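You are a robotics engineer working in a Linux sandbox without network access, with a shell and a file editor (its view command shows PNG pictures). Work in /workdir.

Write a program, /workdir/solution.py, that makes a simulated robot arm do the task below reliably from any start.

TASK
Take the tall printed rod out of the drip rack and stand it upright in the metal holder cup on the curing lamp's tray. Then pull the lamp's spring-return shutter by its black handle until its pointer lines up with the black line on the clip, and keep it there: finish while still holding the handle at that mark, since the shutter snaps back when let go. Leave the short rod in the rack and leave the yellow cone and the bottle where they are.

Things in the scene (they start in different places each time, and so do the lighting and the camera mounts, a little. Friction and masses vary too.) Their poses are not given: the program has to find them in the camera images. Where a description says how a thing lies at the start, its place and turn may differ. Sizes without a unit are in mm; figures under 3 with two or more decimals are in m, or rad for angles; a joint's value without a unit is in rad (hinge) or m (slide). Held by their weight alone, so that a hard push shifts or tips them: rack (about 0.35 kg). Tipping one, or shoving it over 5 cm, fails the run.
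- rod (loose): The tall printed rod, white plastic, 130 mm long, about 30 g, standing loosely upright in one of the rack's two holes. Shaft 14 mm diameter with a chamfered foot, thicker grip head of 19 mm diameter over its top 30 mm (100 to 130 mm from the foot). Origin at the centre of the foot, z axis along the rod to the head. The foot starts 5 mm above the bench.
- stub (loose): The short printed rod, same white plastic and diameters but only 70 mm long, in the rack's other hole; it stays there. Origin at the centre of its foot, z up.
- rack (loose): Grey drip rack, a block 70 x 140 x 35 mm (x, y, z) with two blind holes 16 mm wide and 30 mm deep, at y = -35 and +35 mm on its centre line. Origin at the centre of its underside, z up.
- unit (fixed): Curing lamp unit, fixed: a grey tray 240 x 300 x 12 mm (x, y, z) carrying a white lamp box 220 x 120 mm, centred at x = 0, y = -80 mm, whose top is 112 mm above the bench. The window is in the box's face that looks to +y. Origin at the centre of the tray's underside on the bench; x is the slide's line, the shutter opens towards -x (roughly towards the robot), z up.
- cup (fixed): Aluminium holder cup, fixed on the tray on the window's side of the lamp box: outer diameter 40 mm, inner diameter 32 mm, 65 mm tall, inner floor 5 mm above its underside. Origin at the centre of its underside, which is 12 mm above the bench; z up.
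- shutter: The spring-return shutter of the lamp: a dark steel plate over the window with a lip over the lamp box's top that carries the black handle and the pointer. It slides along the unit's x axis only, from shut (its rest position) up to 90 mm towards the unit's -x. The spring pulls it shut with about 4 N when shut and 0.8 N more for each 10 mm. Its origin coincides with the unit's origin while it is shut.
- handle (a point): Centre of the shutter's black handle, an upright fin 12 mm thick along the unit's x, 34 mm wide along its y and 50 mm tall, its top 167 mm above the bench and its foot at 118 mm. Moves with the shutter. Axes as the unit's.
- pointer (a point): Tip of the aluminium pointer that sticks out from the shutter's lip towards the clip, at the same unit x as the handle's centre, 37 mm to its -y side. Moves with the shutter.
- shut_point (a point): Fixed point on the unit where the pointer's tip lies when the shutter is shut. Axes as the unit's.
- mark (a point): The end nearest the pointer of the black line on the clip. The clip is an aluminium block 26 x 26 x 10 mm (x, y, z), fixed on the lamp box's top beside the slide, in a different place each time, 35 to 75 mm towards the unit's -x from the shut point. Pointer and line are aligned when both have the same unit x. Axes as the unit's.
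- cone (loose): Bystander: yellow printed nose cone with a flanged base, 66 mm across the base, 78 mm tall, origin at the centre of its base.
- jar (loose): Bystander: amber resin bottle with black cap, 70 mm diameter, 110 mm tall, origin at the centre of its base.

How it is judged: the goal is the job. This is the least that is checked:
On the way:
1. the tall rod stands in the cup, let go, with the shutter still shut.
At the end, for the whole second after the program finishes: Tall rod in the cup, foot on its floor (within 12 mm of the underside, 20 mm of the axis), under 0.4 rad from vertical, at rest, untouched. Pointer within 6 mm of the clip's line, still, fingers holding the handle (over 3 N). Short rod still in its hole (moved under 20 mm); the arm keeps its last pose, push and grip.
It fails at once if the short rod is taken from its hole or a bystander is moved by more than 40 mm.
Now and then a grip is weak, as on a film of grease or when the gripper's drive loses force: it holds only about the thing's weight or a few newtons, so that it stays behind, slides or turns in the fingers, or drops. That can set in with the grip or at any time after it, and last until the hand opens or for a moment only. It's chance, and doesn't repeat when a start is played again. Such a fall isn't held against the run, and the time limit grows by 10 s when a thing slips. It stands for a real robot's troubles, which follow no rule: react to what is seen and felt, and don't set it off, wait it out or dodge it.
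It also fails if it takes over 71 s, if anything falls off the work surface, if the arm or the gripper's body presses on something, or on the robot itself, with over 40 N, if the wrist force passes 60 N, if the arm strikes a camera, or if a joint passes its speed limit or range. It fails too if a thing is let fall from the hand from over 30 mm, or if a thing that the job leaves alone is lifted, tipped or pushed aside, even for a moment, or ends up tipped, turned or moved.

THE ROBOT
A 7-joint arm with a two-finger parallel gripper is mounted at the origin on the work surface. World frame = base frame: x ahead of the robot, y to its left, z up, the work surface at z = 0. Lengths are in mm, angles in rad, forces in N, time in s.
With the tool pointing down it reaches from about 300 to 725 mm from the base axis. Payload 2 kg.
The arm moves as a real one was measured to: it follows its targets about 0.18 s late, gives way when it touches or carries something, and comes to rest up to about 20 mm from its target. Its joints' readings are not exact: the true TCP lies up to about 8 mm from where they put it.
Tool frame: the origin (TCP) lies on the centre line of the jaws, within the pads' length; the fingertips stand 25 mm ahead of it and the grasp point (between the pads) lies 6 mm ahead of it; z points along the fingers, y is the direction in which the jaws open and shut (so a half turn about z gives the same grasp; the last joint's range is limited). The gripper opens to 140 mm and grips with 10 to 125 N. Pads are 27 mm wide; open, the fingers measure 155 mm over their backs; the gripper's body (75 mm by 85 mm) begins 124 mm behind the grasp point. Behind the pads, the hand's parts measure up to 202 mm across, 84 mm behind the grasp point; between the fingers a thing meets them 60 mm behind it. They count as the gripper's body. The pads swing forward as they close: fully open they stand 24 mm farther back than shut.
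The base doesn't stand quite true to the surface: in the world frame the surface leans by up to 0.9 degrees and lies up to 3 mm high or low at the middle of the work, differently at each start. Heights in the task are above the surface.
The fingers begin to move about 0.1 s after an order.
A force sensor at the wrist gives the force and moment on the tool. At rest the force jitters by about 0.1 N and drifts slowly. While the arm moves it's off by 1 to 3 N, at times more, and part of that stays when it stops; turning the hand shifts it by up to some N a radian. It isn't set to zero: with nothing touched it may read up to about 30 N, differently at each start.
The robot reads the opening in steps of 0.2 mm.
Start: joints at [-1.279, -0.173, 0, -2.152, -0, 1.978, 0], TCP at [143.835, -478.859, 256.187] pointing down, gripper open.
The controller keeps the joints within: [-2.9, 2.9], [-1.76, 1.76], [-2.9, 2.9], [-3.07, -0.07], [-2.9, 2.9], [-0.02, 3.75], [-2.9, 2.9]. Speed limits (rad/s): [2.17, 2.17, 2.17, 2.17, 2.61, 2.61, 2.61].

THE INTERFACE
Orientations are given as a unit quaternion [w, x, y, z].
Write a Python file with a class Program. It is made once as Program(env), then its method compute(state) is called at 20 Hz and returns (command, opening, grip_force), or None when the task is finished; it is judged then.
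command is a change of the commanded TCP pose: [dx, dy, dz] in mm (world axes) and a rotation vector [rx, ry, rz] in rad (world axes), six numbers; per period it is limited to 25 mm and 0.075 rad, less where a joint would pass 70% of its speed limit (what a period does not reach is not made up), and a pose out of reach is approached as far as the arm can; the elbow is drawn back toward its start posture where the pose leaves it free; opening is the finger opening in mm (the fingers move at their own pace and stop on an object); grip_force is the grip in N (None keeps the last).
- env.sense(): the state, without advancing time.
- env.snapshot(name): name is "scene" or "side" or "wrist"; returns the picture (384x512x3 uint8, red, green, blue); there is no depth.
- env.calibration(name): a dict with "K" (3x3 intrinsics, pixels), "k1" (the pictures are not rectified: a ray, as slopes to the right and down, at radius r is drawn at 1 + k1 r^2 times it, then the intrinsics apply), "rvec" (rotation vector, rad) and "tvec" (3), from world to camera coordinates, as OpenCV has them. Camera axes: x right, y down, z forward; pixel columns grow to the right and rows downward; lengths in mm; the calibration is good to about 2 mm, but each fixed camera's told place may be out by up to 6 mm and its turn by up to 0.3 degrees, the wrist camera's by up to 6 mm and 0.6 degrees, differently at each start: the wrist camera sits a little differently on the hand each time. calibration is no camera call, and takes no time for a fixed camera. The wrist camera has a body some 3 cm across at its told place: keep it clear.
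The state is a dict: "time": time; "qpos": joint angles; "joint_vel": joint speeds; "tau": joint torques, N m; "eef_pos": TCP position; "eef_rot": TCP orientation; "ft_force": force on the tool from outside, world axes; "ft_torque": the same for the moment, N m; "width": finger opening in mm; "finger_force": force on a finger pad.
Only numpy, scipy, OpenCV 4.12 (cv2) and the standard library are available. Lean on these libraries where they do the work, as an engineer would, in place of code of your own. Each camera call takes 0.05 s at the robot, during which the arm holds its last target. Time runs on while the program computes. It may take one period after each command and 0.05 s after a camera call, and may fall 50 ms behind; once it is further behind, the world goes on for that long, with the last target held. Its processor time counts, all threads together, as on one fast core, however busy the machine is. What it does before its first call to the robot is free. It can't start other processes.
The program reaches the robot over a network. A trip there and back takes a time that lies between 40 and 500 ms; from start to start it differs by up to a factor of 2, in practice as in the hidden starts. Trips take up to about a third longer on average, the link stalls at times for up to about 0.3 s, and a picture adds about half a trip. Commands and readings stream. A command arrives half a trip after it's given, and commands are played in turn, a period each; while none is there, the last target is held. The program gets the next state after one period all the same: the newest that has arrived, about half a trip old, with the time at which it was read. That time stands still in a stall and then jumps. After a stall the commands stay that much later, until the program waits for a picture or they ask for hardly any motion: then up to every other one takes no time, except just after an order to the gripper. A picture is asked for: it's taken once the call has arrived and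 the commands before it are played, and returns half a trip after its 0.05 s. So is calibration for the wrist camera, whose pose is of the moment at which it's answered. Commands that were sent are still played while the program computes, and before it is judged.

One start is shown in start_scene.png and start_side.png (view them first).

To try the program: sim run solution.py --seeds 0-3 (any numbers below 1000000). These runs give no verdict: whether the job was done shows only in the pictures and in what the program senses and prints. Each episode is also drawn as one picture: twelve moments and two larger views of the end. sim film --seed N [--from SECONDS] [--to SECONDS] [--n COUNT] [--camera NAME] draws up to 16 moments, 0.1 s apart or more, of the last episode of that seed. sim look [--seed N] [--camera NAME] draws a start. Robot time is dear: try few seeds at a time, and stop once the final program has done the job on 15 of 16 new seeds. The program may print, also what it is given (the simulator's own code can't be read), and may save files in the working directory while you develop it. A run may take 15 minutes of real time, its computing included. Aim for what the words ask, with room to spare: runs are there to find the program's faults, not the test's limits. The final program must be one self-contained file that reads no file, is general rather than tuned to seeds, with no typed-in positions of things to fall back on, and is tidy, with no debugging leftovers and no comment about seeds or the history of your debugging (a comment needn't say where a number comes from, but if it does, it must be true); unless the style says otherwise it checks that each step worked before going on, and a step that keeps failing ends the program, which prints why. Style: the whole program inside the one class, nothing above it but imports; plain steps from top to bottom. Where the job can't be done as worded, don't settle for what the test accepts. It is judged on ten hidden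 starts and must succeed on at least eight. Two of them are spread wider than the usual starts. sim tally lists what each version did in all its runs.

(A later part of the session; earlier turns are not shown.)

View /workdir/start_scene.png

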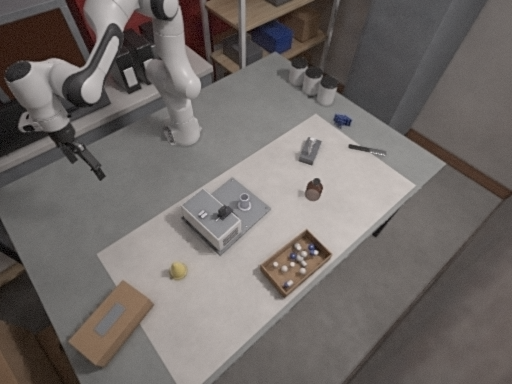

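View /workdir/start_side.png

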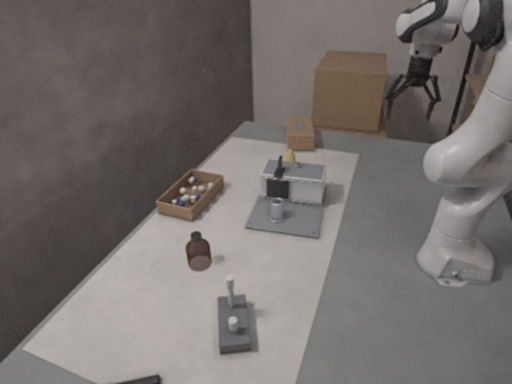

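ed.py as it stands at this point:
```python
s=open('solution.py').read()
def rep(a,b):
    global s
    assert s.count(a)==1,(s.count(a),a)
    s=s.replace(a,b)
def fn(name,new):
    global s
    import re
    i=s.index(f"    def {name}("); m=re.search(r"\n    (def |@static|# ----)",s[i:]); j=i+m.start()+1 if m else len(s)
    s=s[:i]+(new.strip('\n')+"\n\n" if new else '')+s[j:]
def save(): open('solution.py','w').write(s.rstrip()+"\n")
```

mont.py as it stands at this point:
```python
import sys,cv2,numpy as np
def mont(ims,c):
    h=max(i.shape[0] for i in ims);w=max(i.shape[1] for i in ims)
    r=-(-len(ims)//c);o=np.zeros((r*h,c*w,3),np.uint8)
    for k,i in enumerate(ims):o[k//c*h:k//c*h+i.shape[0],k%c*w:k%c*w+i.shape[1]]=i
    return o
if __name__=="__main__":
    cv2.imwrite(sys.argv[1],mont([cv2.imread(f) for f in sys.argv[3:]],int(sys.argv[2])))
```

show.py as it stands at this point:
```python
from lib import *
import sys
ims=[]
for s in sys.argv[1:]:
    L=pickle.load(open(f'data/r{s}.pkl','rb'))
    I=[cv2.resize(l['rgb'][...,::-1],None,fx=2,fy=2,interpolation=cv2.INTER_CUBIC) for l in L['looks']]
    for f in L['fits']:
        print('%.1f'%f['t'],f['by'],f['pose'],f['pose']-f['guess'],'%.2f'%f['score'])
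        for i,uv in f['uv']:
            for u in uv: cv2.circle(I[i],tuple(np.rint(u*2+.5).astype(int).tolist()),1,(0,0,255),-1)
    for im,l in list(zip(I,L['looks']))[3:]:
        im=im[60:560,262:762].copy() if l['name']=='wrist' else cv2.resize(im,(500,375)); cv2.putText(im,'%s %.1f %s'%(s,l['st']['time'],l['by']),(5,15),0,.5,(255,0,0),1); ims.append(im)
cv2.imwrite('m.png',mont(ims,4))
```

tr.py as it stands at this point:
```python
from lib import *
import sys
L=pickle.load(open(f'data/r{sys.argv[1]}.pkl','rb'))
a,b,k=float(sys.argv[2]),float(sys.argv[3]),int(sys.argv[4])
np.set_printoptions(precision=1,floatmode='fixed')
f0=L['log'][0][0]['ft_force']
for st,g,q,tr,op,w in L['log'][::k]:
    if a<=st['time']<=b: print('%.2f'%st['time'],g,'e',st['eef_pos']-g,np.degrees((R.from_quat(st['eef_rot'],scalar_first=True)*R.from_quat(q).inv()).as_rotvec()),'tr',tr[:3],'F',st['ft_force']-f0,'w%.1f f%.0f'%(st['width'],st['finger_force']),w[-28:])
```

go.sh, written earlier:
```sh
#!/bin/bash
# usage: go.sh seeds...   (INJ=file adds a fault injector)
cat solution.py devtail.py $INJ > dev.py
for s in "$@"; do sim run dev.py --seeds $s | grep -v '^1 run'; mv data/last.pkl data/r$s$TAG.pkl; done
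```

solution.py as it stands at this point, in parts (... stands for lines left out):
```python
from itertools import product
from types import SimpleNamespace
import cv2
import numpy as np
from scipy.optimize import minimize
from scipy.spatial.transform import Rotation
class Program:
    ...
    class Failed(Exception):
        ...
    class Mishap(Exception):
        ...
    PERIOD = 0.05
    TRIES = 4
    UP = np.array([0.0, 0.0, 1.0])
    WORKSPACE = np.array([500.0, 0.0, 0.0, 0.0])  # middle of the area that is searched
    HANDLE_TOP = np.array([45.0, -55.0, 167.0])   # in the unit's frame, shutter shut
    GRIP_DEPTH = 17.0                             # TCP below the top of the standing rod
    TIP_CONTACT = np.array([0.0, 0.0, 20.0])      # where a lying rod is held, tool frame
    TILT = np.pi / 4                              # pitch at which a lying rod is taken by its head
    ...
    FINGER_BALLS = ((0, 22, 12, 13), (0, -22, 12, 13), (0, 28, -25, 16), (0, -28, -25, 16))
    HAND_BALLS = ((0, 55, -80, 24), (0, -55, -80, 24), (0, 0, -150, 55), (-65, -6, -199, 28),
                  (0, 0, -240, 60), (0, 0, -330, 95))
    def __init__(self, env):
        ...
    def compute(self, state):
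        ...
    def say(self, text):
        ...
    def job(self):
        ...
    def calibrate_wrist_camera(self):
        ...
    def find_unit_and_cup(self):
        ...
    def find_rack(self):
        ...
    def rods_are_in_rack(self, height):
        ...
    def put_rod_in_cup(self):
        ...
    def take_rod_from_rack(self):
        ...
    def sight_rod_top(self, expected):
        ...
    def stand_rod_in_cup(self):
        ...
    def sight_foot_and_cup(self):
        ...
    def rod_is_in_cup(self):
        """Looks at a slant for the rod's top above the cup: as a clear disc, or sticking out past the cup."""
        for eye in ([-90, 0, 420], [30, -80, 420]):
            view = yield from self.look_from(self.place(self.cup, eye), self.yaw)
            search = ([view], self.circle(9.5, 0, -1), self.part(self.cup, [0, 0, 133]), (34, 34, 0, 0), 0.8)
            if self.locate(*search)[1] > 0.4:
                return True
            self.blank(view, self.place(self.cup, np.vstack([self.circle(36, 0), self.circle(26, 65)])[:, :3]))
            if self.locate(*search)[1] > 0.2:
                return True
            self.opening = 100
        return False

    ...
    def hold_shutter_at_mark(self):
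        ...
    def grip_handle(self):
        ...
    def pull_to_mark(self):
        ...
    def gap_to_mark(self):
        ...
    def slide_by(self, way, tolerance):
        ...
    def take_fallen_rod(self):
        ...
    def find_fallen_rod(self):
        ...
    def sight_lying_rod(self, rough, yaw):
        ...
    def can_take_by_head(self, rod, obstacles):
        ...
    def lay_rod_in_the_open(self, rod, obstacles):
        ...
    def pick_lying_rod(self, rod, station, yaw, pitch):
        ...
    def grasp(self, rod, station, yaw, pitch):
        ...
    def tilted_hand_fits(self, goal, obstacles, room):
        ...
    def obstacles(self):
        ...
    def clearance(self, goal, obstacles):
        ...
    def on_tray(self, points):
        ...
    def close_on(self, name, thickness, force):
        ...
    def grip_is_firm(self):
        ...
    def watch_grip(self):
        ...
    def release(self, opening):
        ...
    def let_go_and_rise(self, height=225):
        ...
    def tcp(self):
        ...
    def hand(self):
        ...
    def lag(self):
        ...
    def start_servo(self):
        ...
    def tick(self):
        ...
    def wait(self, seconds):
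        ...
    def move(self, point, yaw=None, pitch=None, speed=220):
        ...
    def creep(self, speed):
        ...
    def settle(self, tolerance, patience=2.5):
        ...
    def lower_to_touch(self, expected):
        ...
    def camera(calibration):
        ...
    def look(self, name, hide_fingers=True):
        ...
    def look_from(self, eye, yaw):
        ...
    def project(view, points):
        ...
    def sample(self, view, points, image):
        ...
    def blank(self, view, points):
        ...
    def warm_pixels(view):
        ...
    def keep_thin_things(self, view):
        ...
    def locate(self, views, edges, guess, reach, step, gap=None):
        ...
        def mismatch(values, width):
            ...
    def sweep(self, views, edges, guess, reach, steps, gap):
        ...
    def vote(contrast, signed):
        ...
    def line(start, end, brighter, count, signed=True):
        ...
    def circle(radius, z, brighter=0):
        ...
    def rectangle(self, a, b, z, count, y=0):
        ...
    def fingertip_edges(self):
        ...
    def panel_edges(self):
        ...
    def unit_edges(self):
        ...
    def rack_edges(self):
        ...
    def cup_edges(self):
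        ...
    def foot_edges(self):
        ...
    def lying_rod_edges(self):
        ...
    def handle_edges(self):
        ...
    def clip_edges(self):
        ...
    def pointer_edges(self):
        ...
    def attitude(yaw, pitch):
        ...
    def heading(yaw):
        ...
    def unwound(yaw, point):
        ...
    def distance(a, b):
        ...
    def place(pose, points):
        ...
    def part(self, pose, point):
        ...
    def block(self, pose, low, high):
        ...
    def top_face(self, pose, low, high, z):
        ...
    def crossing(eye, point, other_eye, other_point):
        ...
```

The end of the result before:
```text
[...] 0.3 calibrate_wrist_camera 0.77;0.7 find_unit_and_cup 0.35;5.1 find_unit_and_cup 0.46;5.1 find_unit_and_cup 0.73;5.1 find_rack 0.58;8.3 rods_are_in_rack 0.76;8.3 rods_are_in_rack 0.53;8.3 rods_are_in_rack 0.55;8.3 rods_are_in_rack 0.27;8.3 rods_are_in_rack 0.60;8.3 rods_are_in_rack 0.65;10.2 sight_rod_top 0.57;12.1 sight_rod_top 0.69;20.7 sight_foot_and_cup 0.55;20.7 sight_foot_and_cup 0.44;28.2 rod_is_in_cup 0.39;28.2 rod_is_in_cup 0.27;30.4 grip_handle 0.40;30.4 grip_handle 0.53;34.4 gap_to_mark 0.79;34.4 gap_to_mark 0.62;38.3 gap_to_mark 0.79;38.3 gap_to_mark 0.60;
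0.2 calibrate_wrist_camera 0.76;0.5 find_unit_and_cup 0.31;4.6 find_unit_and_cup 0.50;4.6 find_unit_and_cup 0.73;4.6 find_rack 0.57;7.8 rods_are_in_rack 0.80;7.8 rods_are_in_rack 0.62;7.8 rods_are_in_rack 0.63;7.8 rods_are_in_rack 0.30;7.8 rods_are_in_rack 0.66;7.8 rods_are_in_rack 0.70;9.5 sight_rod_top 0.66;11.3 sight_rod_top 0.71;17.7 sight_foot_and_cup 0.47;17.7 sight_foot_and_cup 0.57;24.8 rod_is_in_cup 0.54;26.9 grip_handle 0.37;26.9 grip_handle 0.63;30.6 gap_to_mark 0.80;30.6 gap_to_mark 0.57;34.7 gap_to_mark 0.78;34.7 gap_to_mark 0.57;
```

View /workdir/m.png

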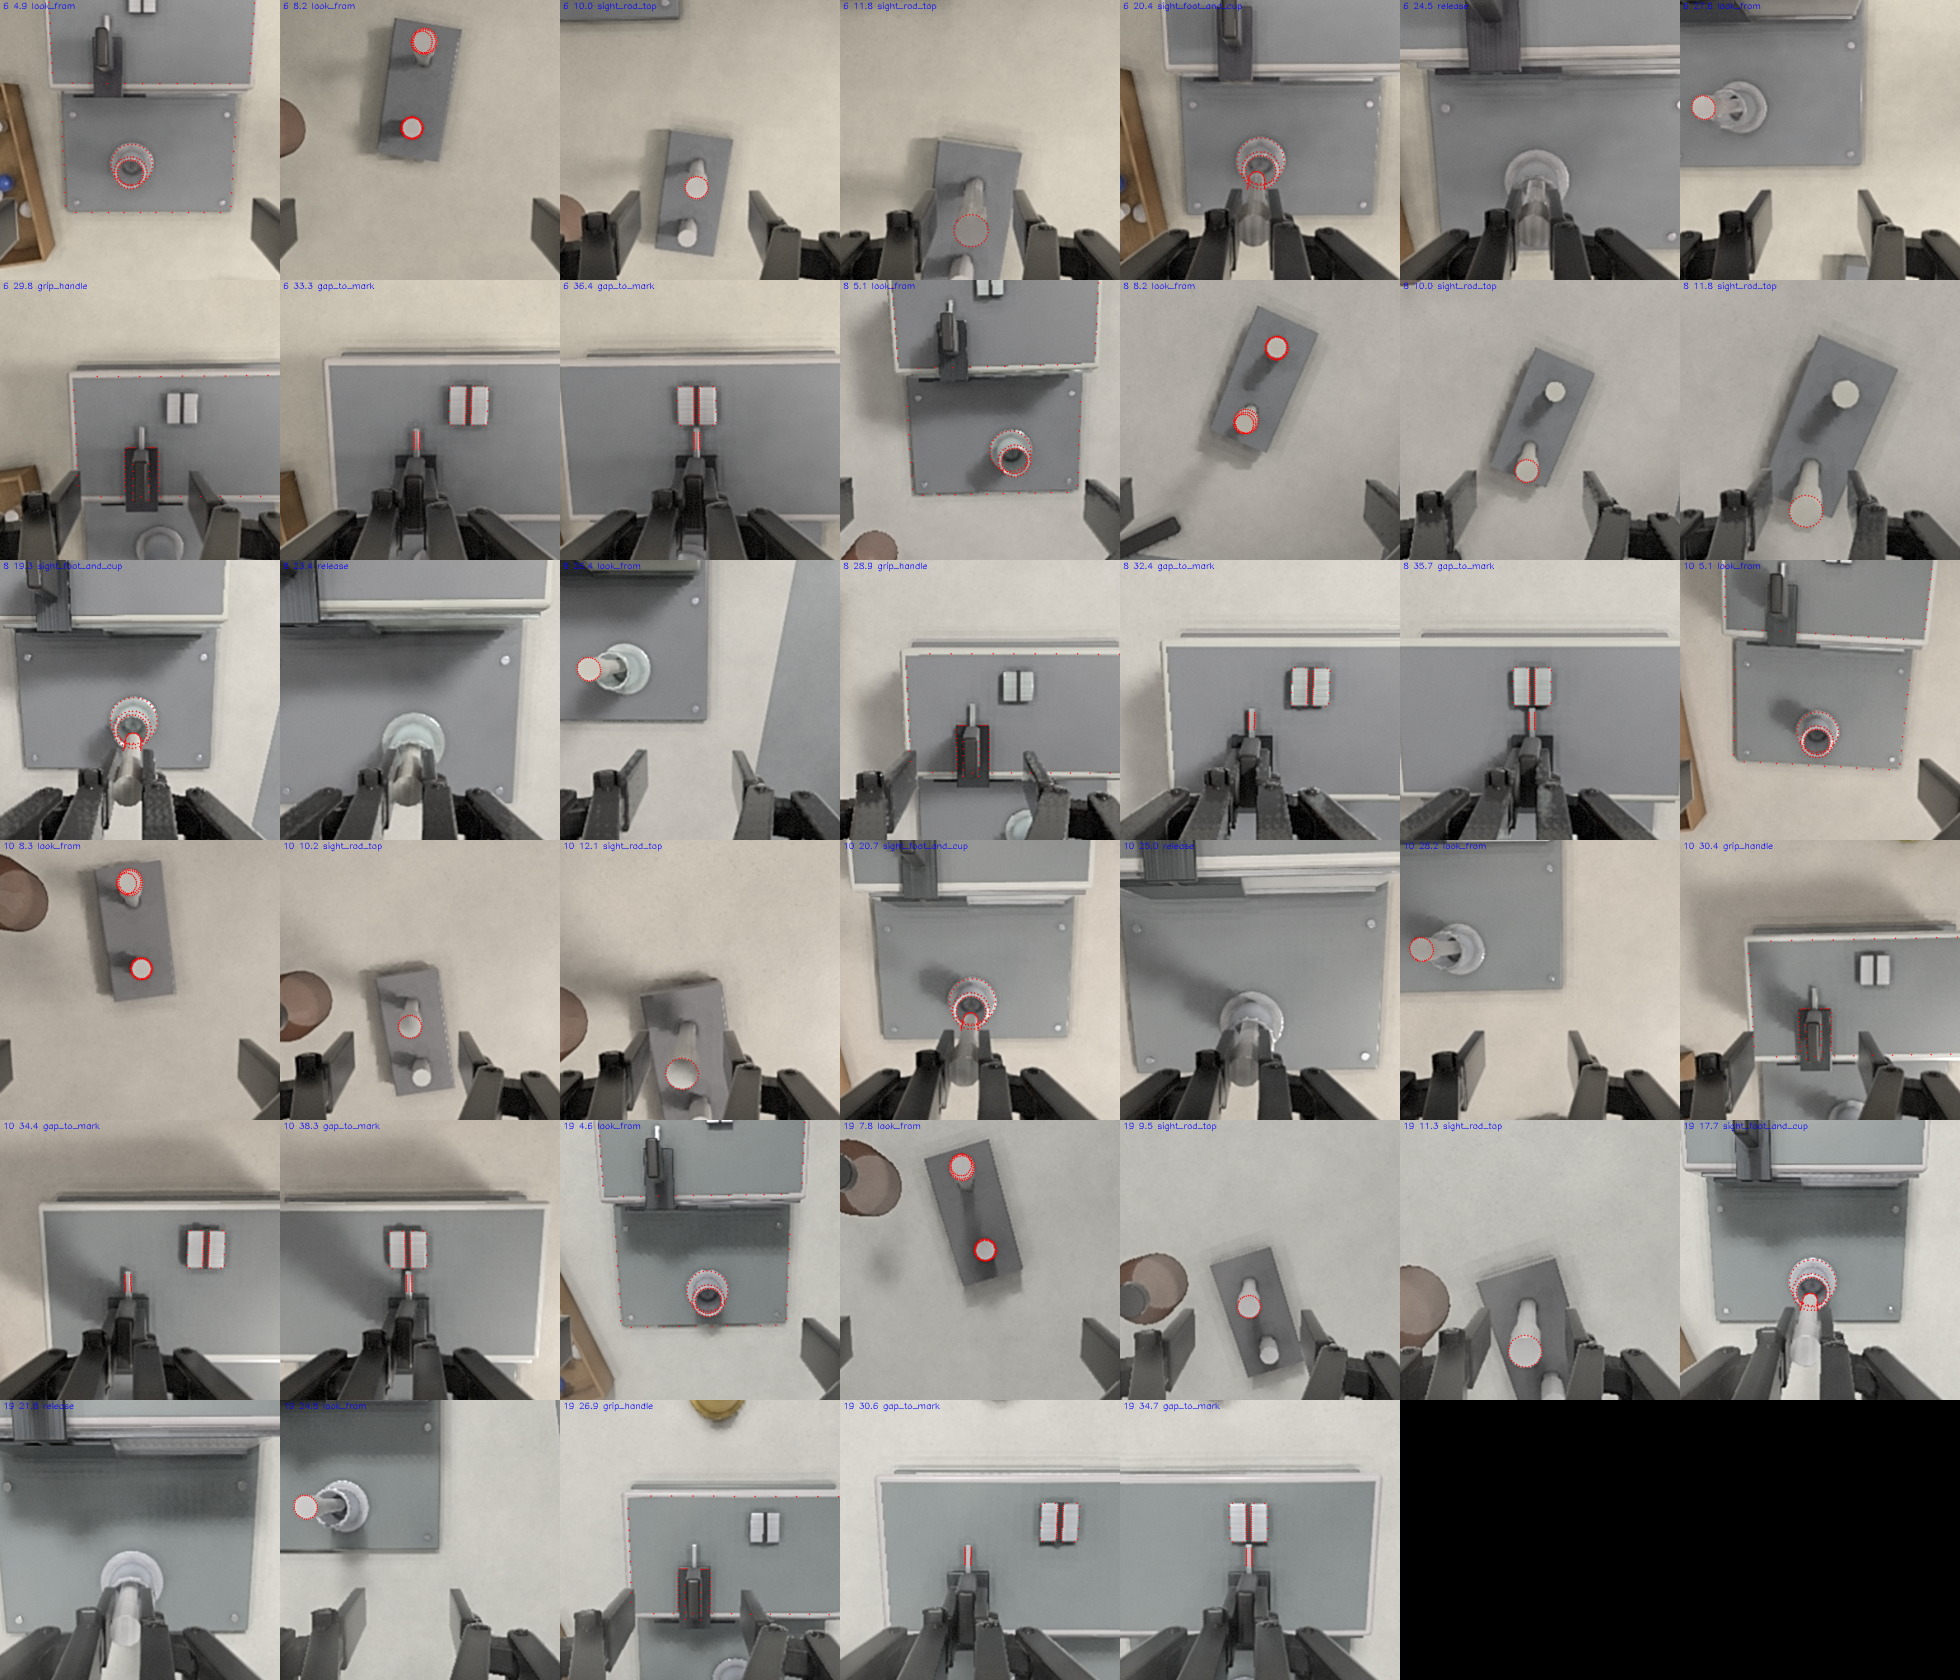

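```bash
cd /workdir; python3 - <<'E'
from ed import *
rep("for eye in ([-90, 0, 420], [30, -80, 420]):","for eye in ([-90, 0, 420], [30, -80, 420], [-90, -60, 500]):  # one may put the rod in the hand's shadow")
save()
E
awk 'length>120{print FILENAME": "FNR}' solution.py; python3 - <<'E'
import re
s=open('/workdir/solution.py').read()
print([n for n in re.findall(r'def (\w+)',s) if len(re.findall(r'\b'+n+r'\b',s))<2])
E
sim run solution.py --seeds 100-103; sim run solution.py --seeds 104-107
cat > ends.py <<'E'
import glob,cv2,sys
from mont import mont
ims=[]
for s in range(int(sys.argv[1]),int(sys.argv[2])+1):
    i=cv2.imread(sorted(glob.glob(f'pics/film_*_{s}.png'))[-1])[675:]; cv2.putText(i,str(s),(5,50),0,1,(0,0,255),2); ims.append(cv2.resize(i,None,fx=.82,fy=.82,interpolation=cv2.INTER_AREA))
cv2.imwrite('m.png',mont(ims,2))
E
python3 ends.py 100 107
```

View /workdir/m.png

```text
['__init__', 'compute']
seed 100: ran (40.75 s, 0.5 s of it while the program computed)
  peaks (forces smoothed over 0.04 s; joint_speed as a share of its limit): {'wrist_N': 7.25, 'joint_speed': 0.29}
  printed:
    30.0 s: the rod stands in the cup
    39.4 s: holding the handle with the pointer 0.2 mm from the line
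seed 101: ran (43.63 s, 0.47 s of it while the program computed)
  peaks (forces smoothed over 0.04 s; joint_speed as a share of its limit): {'wrist_N': 10.03, 'joint_speed': 0.34}
  printed:
    22.1 s: the rod's foot met the cup's rim
    31.9 s: the rod stands in the cup
    42.3 s: holding the handle with the pointer 0.2 mm from the line
seed 102: ran (40.48 s, 0.47 s of it while the program computed)
  peaks (forces smoothed over 0.04 s; joint_speed as a share of its limit): {'wrist_N': 8.72, 'joint_speed': 0.3}
  printed:
    20.6 s: the rod's foot met the cup's rim
    30.6 s: the rod stands in the cup
    39.1 s: holding the handle with the pointer 1.7 mm from the line
seed 103: ran (37.3 s, 0.48 s of it while the program computed)
  peaks (forces smoothed over 0.04 s; joint_speed as a share of its limit): {'wrist_N': 7.78, 'joint_speed': 0.4}
  printed:
    26.9 s: the rod stands in the cup
    36.0 s: holding the handle with the pointer 0.3 mm from the line
seed 100 drawn, picture: /workdir/pics/film_53_100.png
seed 101 drawn, picture: /workdir/pics/film_53_101.png
seed 102 drawn, picture: /workdir/pics/film_53_102.png
seed 103 drawn, picture: /workdir/pics/film_53_103.png
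4 run
seed 104: ran (42.13 s, 0.5 s of it while the program computed)
  peaks (forces smoothed over 0.04 s; joint_speed as a share of its limit): {'wrist_N': 9.39, 'joint_speed': 0.29}
  printed:
    16.4 s: the grip on the rod is weak
    30.6 s: the rod stands in the cup
    40.8 s: holding the handle with the pointer 0.6 mm from the line
seed 105: ran (44.78 s, 0.46 s of it while the program computed)
  peaks (forces smoothed over 0.04 s; joint_speed as a share of its limit): {'wrist_N': 11.58, 'joint_speed': 0.28}
  printed:
    22.0 s: the rod's foot met the cup's rim
    33.0 s: the rod stands in the cup
    43.4 s: holding the handle with the pointer 0.2 mm from the line
seed 106: ran (42.74 s, 0.46 s of it while the program computed)
  peaks (forces smoothed over 0.04 s; joint_speed as a share of its limit): {'wrist_N': 7.51, 'joint_speed': 0.34}
  printed:
    22.6 s: the rod's foot met the cup's rim
    32.5 s: the rod stands in the cup
    41.4 s: holding the handle with the pointer 0.4 mm from the line
seed 107: ran (42.09 s, 0.47 s of it while the program computed)
  peaks (forces smoothed over 0.04 s; joint_speed as a share of its limit): {'wrist_N': 9.02, 'joint_speed': 0.45}
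  printed:
    20.8 s: the rod's foot met the cup's rim
    30.7 s: the rod stands in the cup
    40.8 s: holding the handle with the pointer 0.3 mm from the line
seed 104 drawn, picture: /workdir/pics/film_57_104.png
seed 105 drawn, picture: /workdir/pics/film_57_105.png
seed 106 drawn, picture: /workdir/pics/film_57_106.png
seed 107 drawn, picture: /workdir/pics/film_57_107.png
4 run
```

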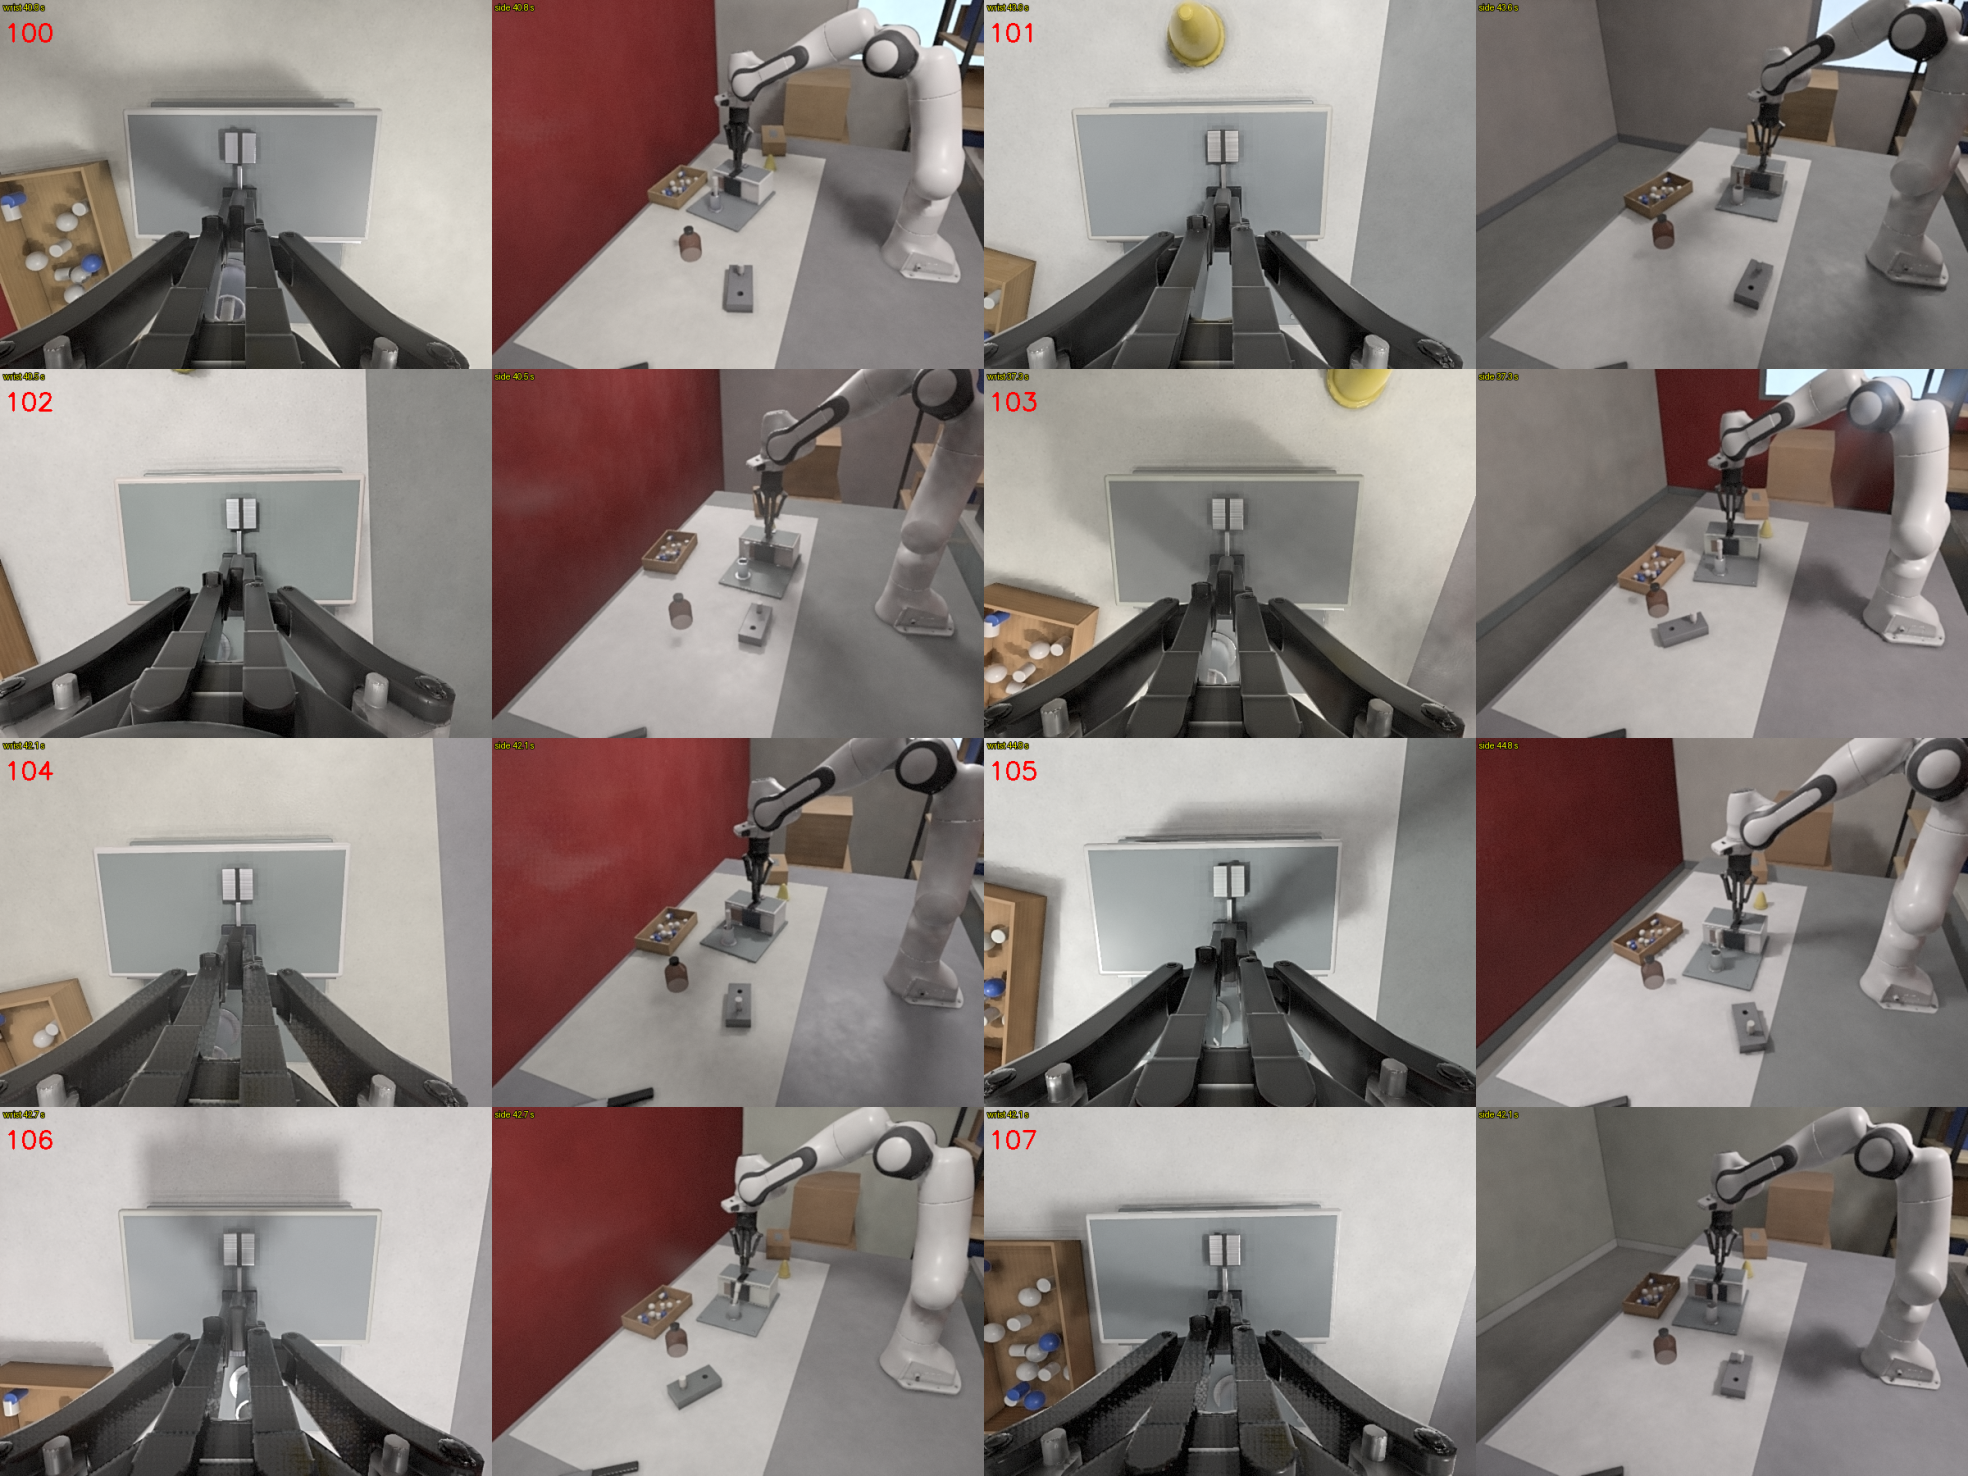

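```bash
cd /workdir; ./go.sh 101 106; python3 show.py 101 106 | grep -E "sight|cup"; python3 tr.py 101 19 25 2;  python3 -c "
import cv2;i=cv2.imread('m.png');t=[i[r:r+500,c:c+500] for r in range(0,i.shape[0],500) for c in range(0,2000,500)]
from mont import mont
cv2.imwrite('m.png',mont([x[200:480,100:380] for x in t],7))"
```

View /workdir/m.png

```text
seed 101: ran (44.13 s, 0.51 s of it while the program computed)
  peaks (forces smoothed over 0.04 s; joint_speed as a share of its limit): {'wrist_N': 9.94, 'joint_speed': 0.34}
  printed:
    22.3 s: the rod's foot met the cup's rim
    32.5 s: the rod stands in the cup
    42.7 s: holding the handle with the pointer 0.3 mm from the line
seed 101 drawn, picture: /workdir/pics/film_58_101.png
seed 106: ran (42.29 s, 0.53 s of it while the program computed)
  peaks (forces smoothed over 0.04 s; joint_speed as a share of its limit): {'wrist_N': 7.72, 'joint_speed': 0.34}
  printed:
    22.1 s: the rod's foot met the cup's rim
    32.0 s: the rod stands in the cup
    41.0 s: holding the handle with the pointer 0.4 mm from the line
seed 106 drawn, picture: /workdir/pics/film_59_106.png
0.6 find_unit_and_cup [ 499.93 -202.74    0.      0.03] [  -0.07 -202.74    0.      0.03] 0.29
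5.5 find_unit_and_cup [ 495.97 -218.18    0.21    0.04] [ -3.96 -15.44   0.21   0.01] 0.47
5.5 find_unit_and_cup [ 540.02 -136.33   12.21    0.04] [46.54 11.89  0.    0.  ] 0.67
11.2 sight_rod_top [380.45 278.74 146.97   0.  ] [-1.02 -2.67  0.    0.  ] 0.64
13.1 sight_rod_top [379.03 285.52 130.66   0.  ] [-1.55  2.88  0.    0.  ] 0.52
19.7 sight_foot_and_cup [ 545.04 -149.4    12.21    0.04] [  5.02 -13.06   0.     0.  ] 0.44
19.7 sight_foot_and_cup [ 540.39 -134.81  122.79    1.61] [-0.3   2.04  0.    0.  ] 0.53
24.4 sight_foot_and_cup [ 538.05 -154.24   12.21    0.04] [-6.99 -4.84  0.    0.  ] 0.38
24.4 sight_foot_and_cup [ 545.78 -146.31  122.55    1.61] [0.41 0.09 0.   0.  ] 0.50
32.5 rod_is_in_cup [ 537.32 -162.54  145.21    0.04] [-0.74 -8.31  0.    0.  ] 0.53
0.5 find_unit_and_cup [ 588.03 -103.56    0.     -0.05] [  88.03 -103.56    0.     -0.05] 0.28
5.4 find_unit_and_cup [ 594.27 -120.49    1.28   -0.03] [  6.24 -16.93   1.28   0.02] 0.48
5.4 find_unit_and_cup [591.93 -43.37  13.28  -0.03] [-4.63  7.16  0.    0.  ] 0.77
10.3 sight_rod_top [547.87 288.21 146.22   0.  ] [-0.47 -3.09  0.    0.  ] 0.74
12.1 sight_rod_top [545.9  293.37 138.11   0.  ] [-2.22  3.35  0.    0.  ] 0.80
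18.6 sight_foot_and_cup [591.4  -41.    13.28  -0.03] [-0.53  2.37  0.    0.  ] 0.51
18.6 sight_foot_and_cup [589.88 -60.39 123.61   1.54] [ -3.19 -16.76   0.     0.  ] 0.31
19.8 sight_foot_and_cup [589.83 -40.76  13.28  -0.03] [-1.57  0.25  0.    0.  ] 0.70
19.8 sight_foot_and_cup [593.34 -33.63 120.49   1.54] [-1.32  7.08  0.    0.  ] 0.22
24.1 sight_foot_and_cup [589.7  -40.78  13.28  -0.03] [-0.13 -0.03  0.    0.  ] 0.70
24.1 sight_foot_and_cup [585.98 -34.35 123.14   1.54] [-3.82  5.62  0.    0.  ] 0.18
32.0 rod_is_in_cup [584.38 -65.97 146.28  -0.03] [ -5.32 -25.19   0.     0.  ] 0.33
32.0 rod_is_in_cup [584.45 -66.11 146.28  -0.03] [ -5.25 -25.33   0.     0.  ] 0.32
19.03 [ 540.0 -136.3  235.2] e [-7.7 -3.0  0.0] [-1.0  0.3 -0.9] tr [4.1 2.2 4.3] F [ 0.3 -1.6 -0.2] w16.6 f39 _cup/stand_rod_in_cup/settle
19.13 [ 540.0 -136.3  235.2] e [-4.8 -2.7 -0.5] [-0.9  0.2 -0.8] tr [4.4 2.5 4.5] F [-0.1 -1.6 -0.4] w16.6 f39 _cup/stand_rod_in_cup/settle
19.23 [ 540.0 -136.3  235.2] e [-2.4 -0.6 -0.5] [-0.8  0.2 -0.6] tr [4.5 2.3 4.6] F [ 0.5 -1.0 -0.3] w16.6 f39 _cup/stand_rod_in_cup/settle
19.33 [ 540.0 -136.3  235.2] e [-0.8  1.1 -0.2] [-0.6  0.1 -0.4] tr [4.6 2.1 4.5] F [ 0.4 -0.6 -0.7] w16.6 f39 _cup/stand_rod_in_cup/settle
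19.43 [ 540.0 -136.3  235.2] e [0.1 1.6 0.2] [-0.5 -0.0 -0.3] tr [4.6 1.8 4.5] F [ 0.1 -0.7 -0.5] w16.6 f39 _cup/stand_rod_in_cup/settle
19.53 [ 540.3 -137.1  235.0] e [0.1 1.9 0.7] [-0.4 -0.1 -0.2] tr [4.5 1.7 4.4] F [-0.0 -0.9 -0.2] w16.6 f39 in_cup/stand_rod_in_cup/move
19.82 [ 542.1 -142.2  233.7] e [-1.7  5.4  2.0] [-0.2 -0.1 -0.1] tr [4.4 1.9 4.3] F [ 0.2 -0.7 -0.6] w16.6 f39 in_cup/stand_rod_in_cup/move
19.92 [ 544.3 -148.6  232.0] e [-3.9 11.7  3.6] [-0.2 -0.1 -0.1] tr [4.3 2.1 4.2] F [-0.1 -0.8 -0.5] w16.6 f39 in_cup/stand_rod_in_cup/move
20.02 [ 545.3 -151.4  231.2] e [-4.7 14.1  4.2] [-0.2 -0.1 -0.1] tr [4.3 2.2 4.2] F [ 0.1 -0.3 -0.4] w16.6 f39 in_cup/stand_rod_in_cup/move
20.12 [ 545.3 -151.4  231.2] e [-4.0 11.5  3.8] [-0.2 -0.1 -0.0] tr [4.2 2.3 4.1] F [0.3 0.1 0.6] w16.6 f39 stand_rod_in_cup/settle/wait
20.22 [ 545.3 -151.4  231.2] e [-2.9  6.3  2.7] [-0.1 -0.1 -0.0] tr [4.4 2.3 3.9] F [-0.3  0.0 -0.7] w16.6 f39 stand_rod_in_cup/settle/wait
20.32 [ 545.3 -151.4  231.2] e [-2.0  1.4  1.1] [-0.1 -0.0 -0.1] tr [4.8 2.4 3.8] F [ 0.1 -0.9 -0.0] w16.6 f39 _cup/stand_rod_in_cup/settle
20.42 [ 545.3 -151.4  231.2] e [-1.2 -0.9 -0.1] [-0.1  0.1 -0.1] tr [5.1 2.5 3.8] F [-0.2 -0.8 -0.5] w16.6 f39 _cup/stand_rod_in_cup/settle
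20.52 [ 545.3 -151.4  231.2] e [-0.5 -0.8 -0.7] [-0.1  0.1 -0.1] tr [5.1 2.6 4.0] F [ 0.3 -0.7 -0.7] w16.6 f39 _cup/stand_rod_in_cup/settle
20.62 [ 545.3 -151.4  231.2] e [ 0.3  0.2 -0.8] [-0.1  0.1  0.0] tr [4.9 2.6 4.2] F [ 0.0 -0.1 -0.2] w16.6 f39 _cup/stand_rod_in_cup/settle
20.72 [ 545.3 -151.4  231.2] e [ 0.8  0.9 -0.6] [-0.1  0.1  0.1] tr [4.7 2.4 4.3] F [-0.0 -0.6 -0.3] w16.6 f39 _cup/stand_rod_in_cup/settle
20.82 [ 545.3 -151.4  228.9] e [1.1 1.1 1.9] [-0.1  0.0  0.1] tr [4.5 2.1 4.3] F [-0.1 -0.8 -0.4] w16.6 f39 nd_rod_in_cup/lower_to_touch
20.92 [ 545.3 -151.4  224.4] e [1.2 0.9 6.5] [-0.1  0.0  0.1] tr [4.3 2.0 4.3] F [ 0.1 -0.7 -0.2] w16.6 f39 nd_rod_in_cup/lower_to_touch
21.02 [ 545.3 -151.4  219.9] e [ 1.1  0.5 11.0] [-0.0  0.0  0.1] tr [4.2 2.0 4.3] F [ 0.1 -1.1 -0.4] w16.6 f39 nd_rod_in_cup/lower_to_touch
21.12 [ 545.3 -151.4  215.4] e [ 0.9  0.1 15.0] [-0.0  0.1  0.0] tr [4.1 2.0 4.3] F [-0.3 -0.9 -0.1] w16.6 f39 nd_rod_in_cup/lower_to_touch
21.22 [ 545.3 -151.4  210.9] e [ 0.5 -0.1 17.5] [0.0 0.2 0.0] tr [4.0 2.0 4.3] F [ 0.5 -0.5 -0.4] w16.6 f39 nd_rod_in_cup/lower_to_touch
21.32 [ 545.3 -151.4  206.4] e [-0.2 -0.1 18.8] [ 0.1  0.6 -0.0] tr [4.2 2.0 4.3] F [-0.0 -1.5 -0.2] w16.6 f39 nd_rod_in_cup/lower_to_touch
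21.42 [ 545.3 -151.4  201.9] e [-0.5 -0.0 19.5] [ 0.2  0.9 -0.0] tr [4.4 2.0 4.3] F [ 0.5 -1.0 -1.1] w16.6 f39 nd_rod_in_cup/lower_to_touch
21.52 [ 545.3 -151.4  197.4] e [ 0.1 -0.1 19.5] [ 0.2  1.0 -0.1] tr [4.3 2.0 4.3] F [-0.4 -0.4 -0.2] w16.6 f39 nd_rod_in_cup/lower_to_touch
21.62 [ 545.3 -151.4  192.9] e [ 0.8 -0.3 19.2] [ 0.1  0.9 -0.1] tr [4.0 2.1 4.3] F [-0.0 -1.0 -0.3] w16.6 f39 nd_rod_in_cup/lower_to_touch
21.72 [ 545.3 -151.4  188.4] e [ 1.2 -0.4 18.8] [ 0.1  0.8 -0.1] tr [3.7 2.2 4.3] F [ 0.3 -0.5 -0.5] w16.6 f39 nd_rod_in_cup/lower_to_touch
21.82 [ 545.3 -151.4  183.9] e [ 1.3 -0.4 18.6] [ 0.1  0.7 -0.1] tr [3.6 2.2 4.3] F [ 0.2 -0.4 -0.1] w16.6 f39 nd_rod_in_cup/lower_to_touch
21.92 [ 545.3 -151.4  179.4] e [ 1.0 -0.3 18.6] [ 0.1  0.6 -0.1] tr [3.5 2.3 4.3] F [ 0.6 -0.7  0.5] w16.6 f39 nd_rod_in_cup/lower_to_touch
22.02 [ 545.3 -151.4  174.9] e [ 0.7 -0.3 18.7] [ 0.1  0.5 -0.0] tr [3.4 2.3 4.3] F [ 0.3 -0.7  0.6] w16.6 f39 nd_rod_in_cup/lower_to_touch
22.12 [ 545.3 -151.4  192.5] e [ 1.3 -0.4 -0.9] [ 0.0  0.2 -0.0] tr [3.2 2.4 4.3] F [-0.6 -0.4  4.9] w16.6 f39 d_in_cup/lower_to_touch/wait
22.22 [ 545.3 -151.4  192.5] e [ 1.4 -0.5 -1.1] [ 0.1  0.2 -0.0] tr [2.8 2.5 4.3] F [-1.8 -0.4  8.5] w16.6 f39 d_in_cup/lower_to_touch/wait
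22.32 [ 545.3 -151.4  196.0] e [ 1.5 -0.6 -4.2] [ 0.1  0.2 -0.0] tr [2.6 2.6 1.4] F [-0.2 -0.7 -0.2] w16.6 f39 in_cup/stand_rod_in_cup/move
22.42 [ 545.3 -151.4  204.9] e [  1.6  -0.4 -13.1] [ 0.1  0.1 -0.0] tr [2.5 2.6 1.1] F [ 0.3 -0.9 -0.1] w16.6 f39 in_cup/stand_rod_in_cup/move
22.52 [ 545.3 -151.4  215.0] e [  1.7  -0.2 -23.3] [0.1 0.1 0.0] tr [2.3 2.6 1.8] F [-0.1 -0.7 -0.2] w16.6 f39 in_cup/stand_rod_in_cup/move
22.62 [ 545.3 -151.4  221.6] e [  1.8  -0.0 -29.6] [0.1 0.1 0.0] tr [2.1 2.6 2.2] F [ 0.4 -1.0 -0.9] w16.6 f39 in_cup/stand_rod_in_cup/move
22.72 [ 545.3 -151.4  223.4] e [  2.8  -0.1 -28.4] [ 0.1 -0.2  0.0] tr [1.7 2.6 2.6] F [ 0.5 -0.8 -1.0] w16.6 f39 in_cup/stand_rod_in_cup/move
22.82 [ 545.3 -151.4  228.9] e [  5.2  -0.3 -26.6] [ 0.0 -0.8  0.0] tr [0.7 2.7 3.1] F [ 1.3 -0.6 -0.7] w16.6 f39 in_cup/stand_rod_in_cup/move
22.92 [ 545.3 -151.4  234.4] e [  6.1  -0.3 -23.5] [-0.0 -1.2  0.1] tr [-0.6  2.7  3.4] F [ 0.6 -1.7  1.0] w16.6 f39 in_cup/stand_rod_in_cup/move
23.02 [ 545.3 -151.4  235.2] e [  5.7   0.0 -17.7] [ 0.0 -1.3  0.1] tr [-1.4  2.7  3.5] F [ 0.5 -1.4 -0.4] w16.6 f39 stand_rod_in_cup/settle/wait
23.12 [ 545.3 -151.4  235.2] e [  4.3   0.5 -12.4] [ 0.1 -1.2  0.1] tr [-1.8  2.5  3.6] F [ 0.6 -1.6 -0.8] w16.6 f39 stand_rod_in_cup/settle/wait
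23.22 [ 545.3 -151.4  235.2] e [ 3.2  1.0 -7.6] [ 0.2 -1.1  0.1] tr [-2.0  2.2  3.7] F [-0.2 -1.0 -0.5] w16.6 f39 stand_rod_in_cup/settle/wait
23.32 [ 545.3 -151.4  235.2] e [ 2.5  1.2 -4.6] [ 0.3 -1.0  0.1] tr [-2.2  1.9  4.0] F [-0.0 -0.8 -0.1] w16.6 f39 _cup/stand_rod_in_cup/settle
23.42 [ 545.3 -151.4  235.2] e [ 2.0  1.4 -3.8] [ 0.3 -0.8  0.1] tr [-2.5  1.7  4.6] F [ 0.2 -0.9 -0.5] w16.6 f39 _cup/stand_rod_in_cup/settle
23.52 [ 545.3 -151.4  235.2] e [ 1.3  1.7 -3.8] [ 0.3 -0.7  0.1] tr [-2.7  1.4  5.4] F [ 0.1 -0.9 -0.5] w16.6 f39 _cup/stand_rod_in_cup/settle
23.62 [ 545.3 -151.4  235.2] e [ 0.7  1.9 -3.7] [ 0.4 -0.6  0.1] tr [-2.8  1.1  6.1] F [ 0.3 -0.8 -0.6] w16.6 f39 _cup/stand_rod_in_cup/settle
23.72 [ 545.3 -151.4  235.2] e [ 0.2  2.1 -3.2] [ 0.4 -0.5  0.1] tr [-2.7  0.7  6.5] F [ 0.4 -1.0 -0.4] w16.6 f39 _cup/stand_rod_in_cup/settle
23.82 [ 545.3 -151.4  235.2] e [-0.0  2.2 -2.4] [ 0.5 -0.4  0.1] tr [-2.7  0.3  6.8] F [-0.1 -0.9 -0.3] w16.6 f39 _cup/stand_rod_in_cup/settle
23.92 [ 545.3 -151.4  235.2] e [-0.0  2.2 -1.5] [ 0.5 -0.4  0.1] tr [-2.7 -0.1  6.9] F [ 0.1 -0.8 -0.6] w16.6 f39 _cup/stand_rod_in_cup/settle
24.02 [ 545.3 -151.4  235.2] e [ 0.0  2.2 -0.7] [ 0.5 -0.3  0.1] tr [-2.7 -0.4  7.0] F [ 0.0 -0.7 -0.4] w16.6 f39 _cup/stand_rod_in_cup/settle
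24.12 [ 545.3 -151.4  235.2] e [ 0.0  2.2 -0.2] [ 0.5 -0.3  0.1] tr [-2.7 -0.8  6.9] F [ 0.2 -0.7 -0.3] w16.6 f39 _cup/stand_rod_in_cup/settle
24.41 [ 543.6 -154.7  234.2] e [1.6 5.2 1.4] [ 0.4 -0.2  0.1] tr [-2.6 -1.1  6.8] F [ 0.2 -0.8 -0.4] w16.6 f39 in_cup/stand_rod_in_cup/move
24.51 [ 540.0 -161.1  232.2] e [ 5.1 11.6  3.4] [ 0.4 -0.2  0.2] tr [-2.6 -1.4  6.7] F [ 0.2 -0.8 -0.5] w16.6 f39 in_cup/stand_rod_in_cup/move
24.61 [ 538.2 -164.4  231.2] e [ 6.7 14.4  4.4] [ 0.4 -0.2  0.1] tr [-2.5 -1.6  6.7] F [ 0.4 -0.4 -0.4] w16.6 f39 in_cup/stand_rod_in_cup/move
24.71 [ 538.2 -164.4  231.2] e [ 6.0 11.6  4.4] [ 0.3 -0.2 -0.0] tr [-2.4 -1.5  6.6] F [ 1.1 -0.5 -0.4] w16.6 f39 stand_rod_in_cup/settle/wait
24.81 [ 538.2 -164.4  231.2] e [4.5 6.4 4.4] [ 0.2 -0.2 -0.3] tr [-2.6 -1.4  6.1] F [ 0.4 -0.7 -0.9] w16.6 f39 stand_rod_in_cup/settle/wait
24.91 [ 538.2 -164.4  231.2] e [3.0 1.5 4.4] [ 0.1 -0.1 -0.5] tr [-3.2 -1.3  5.1] F [ 0.2 -1.2 -0.5] w16.6 f39 _cup/stand_rod_in_cup/settle
```

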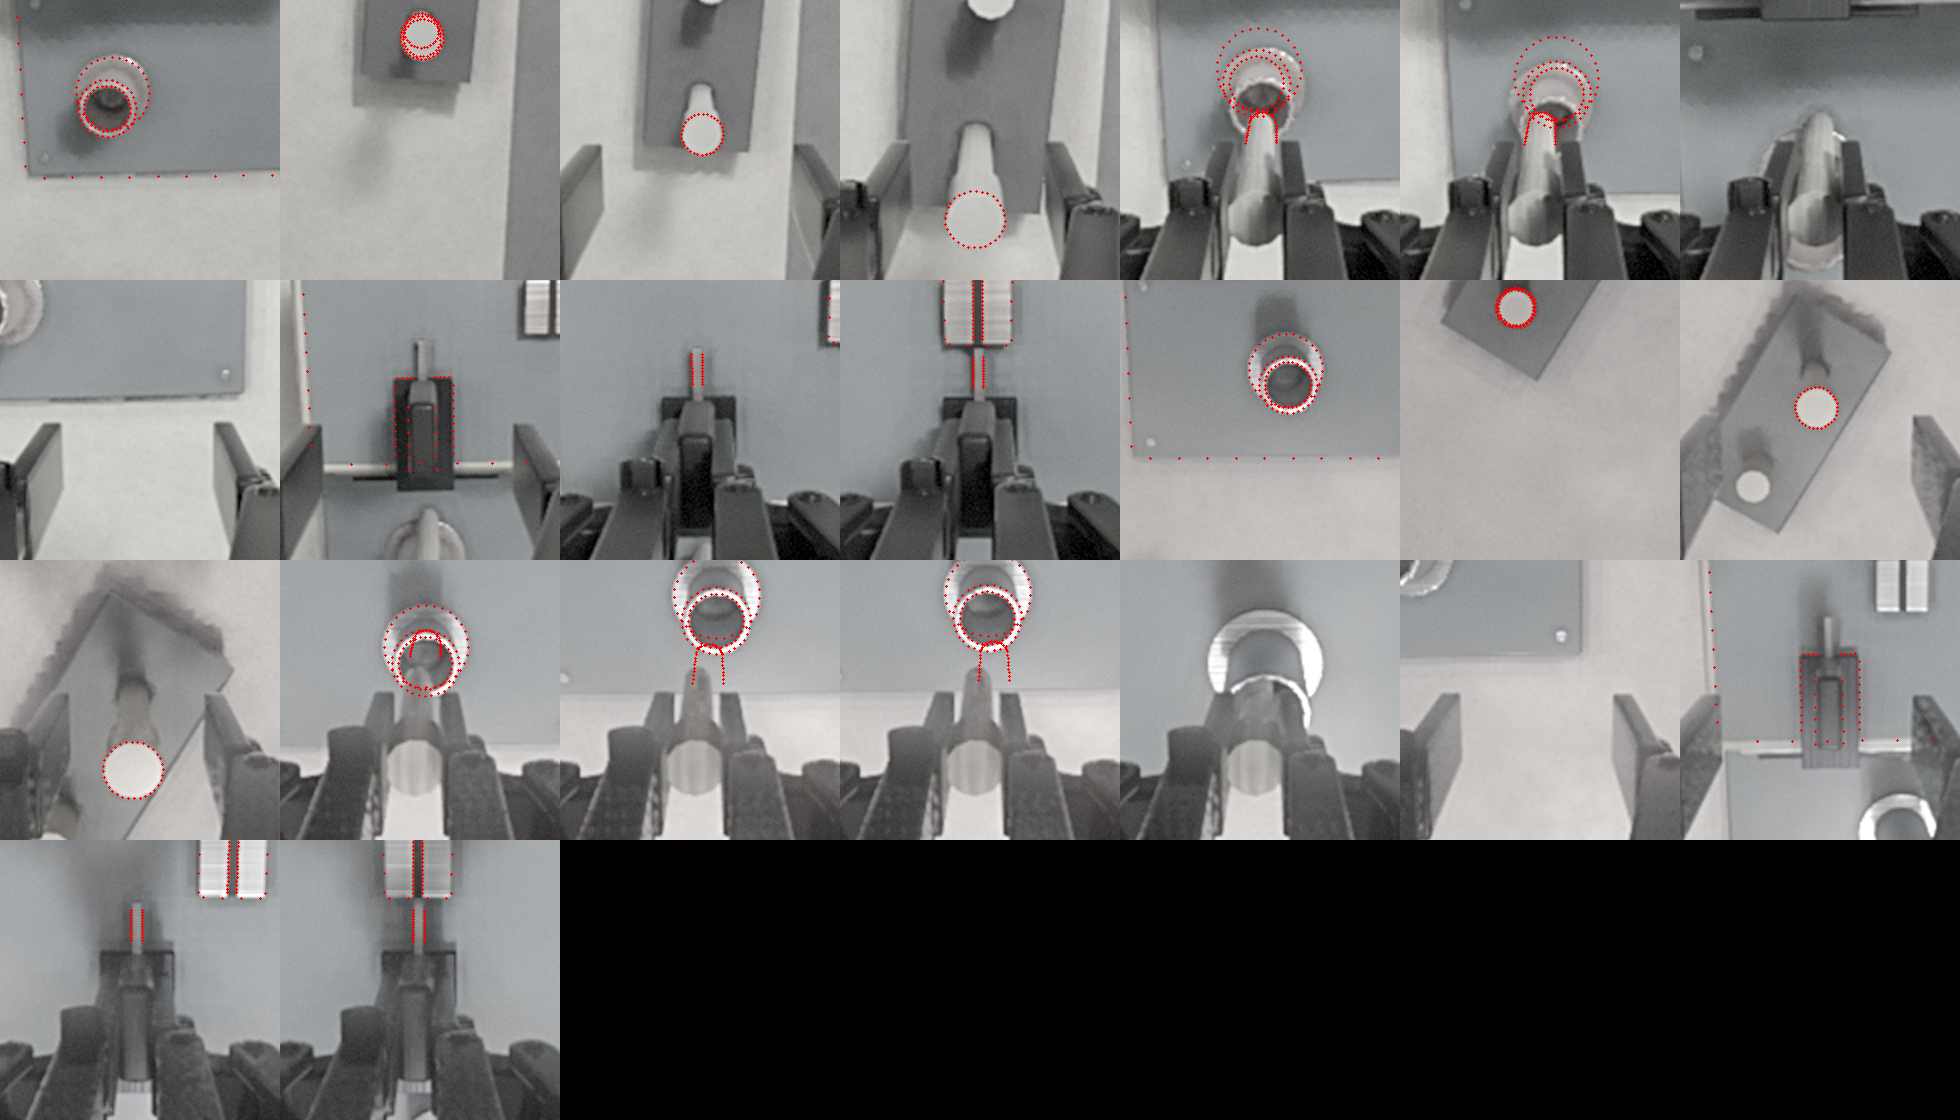

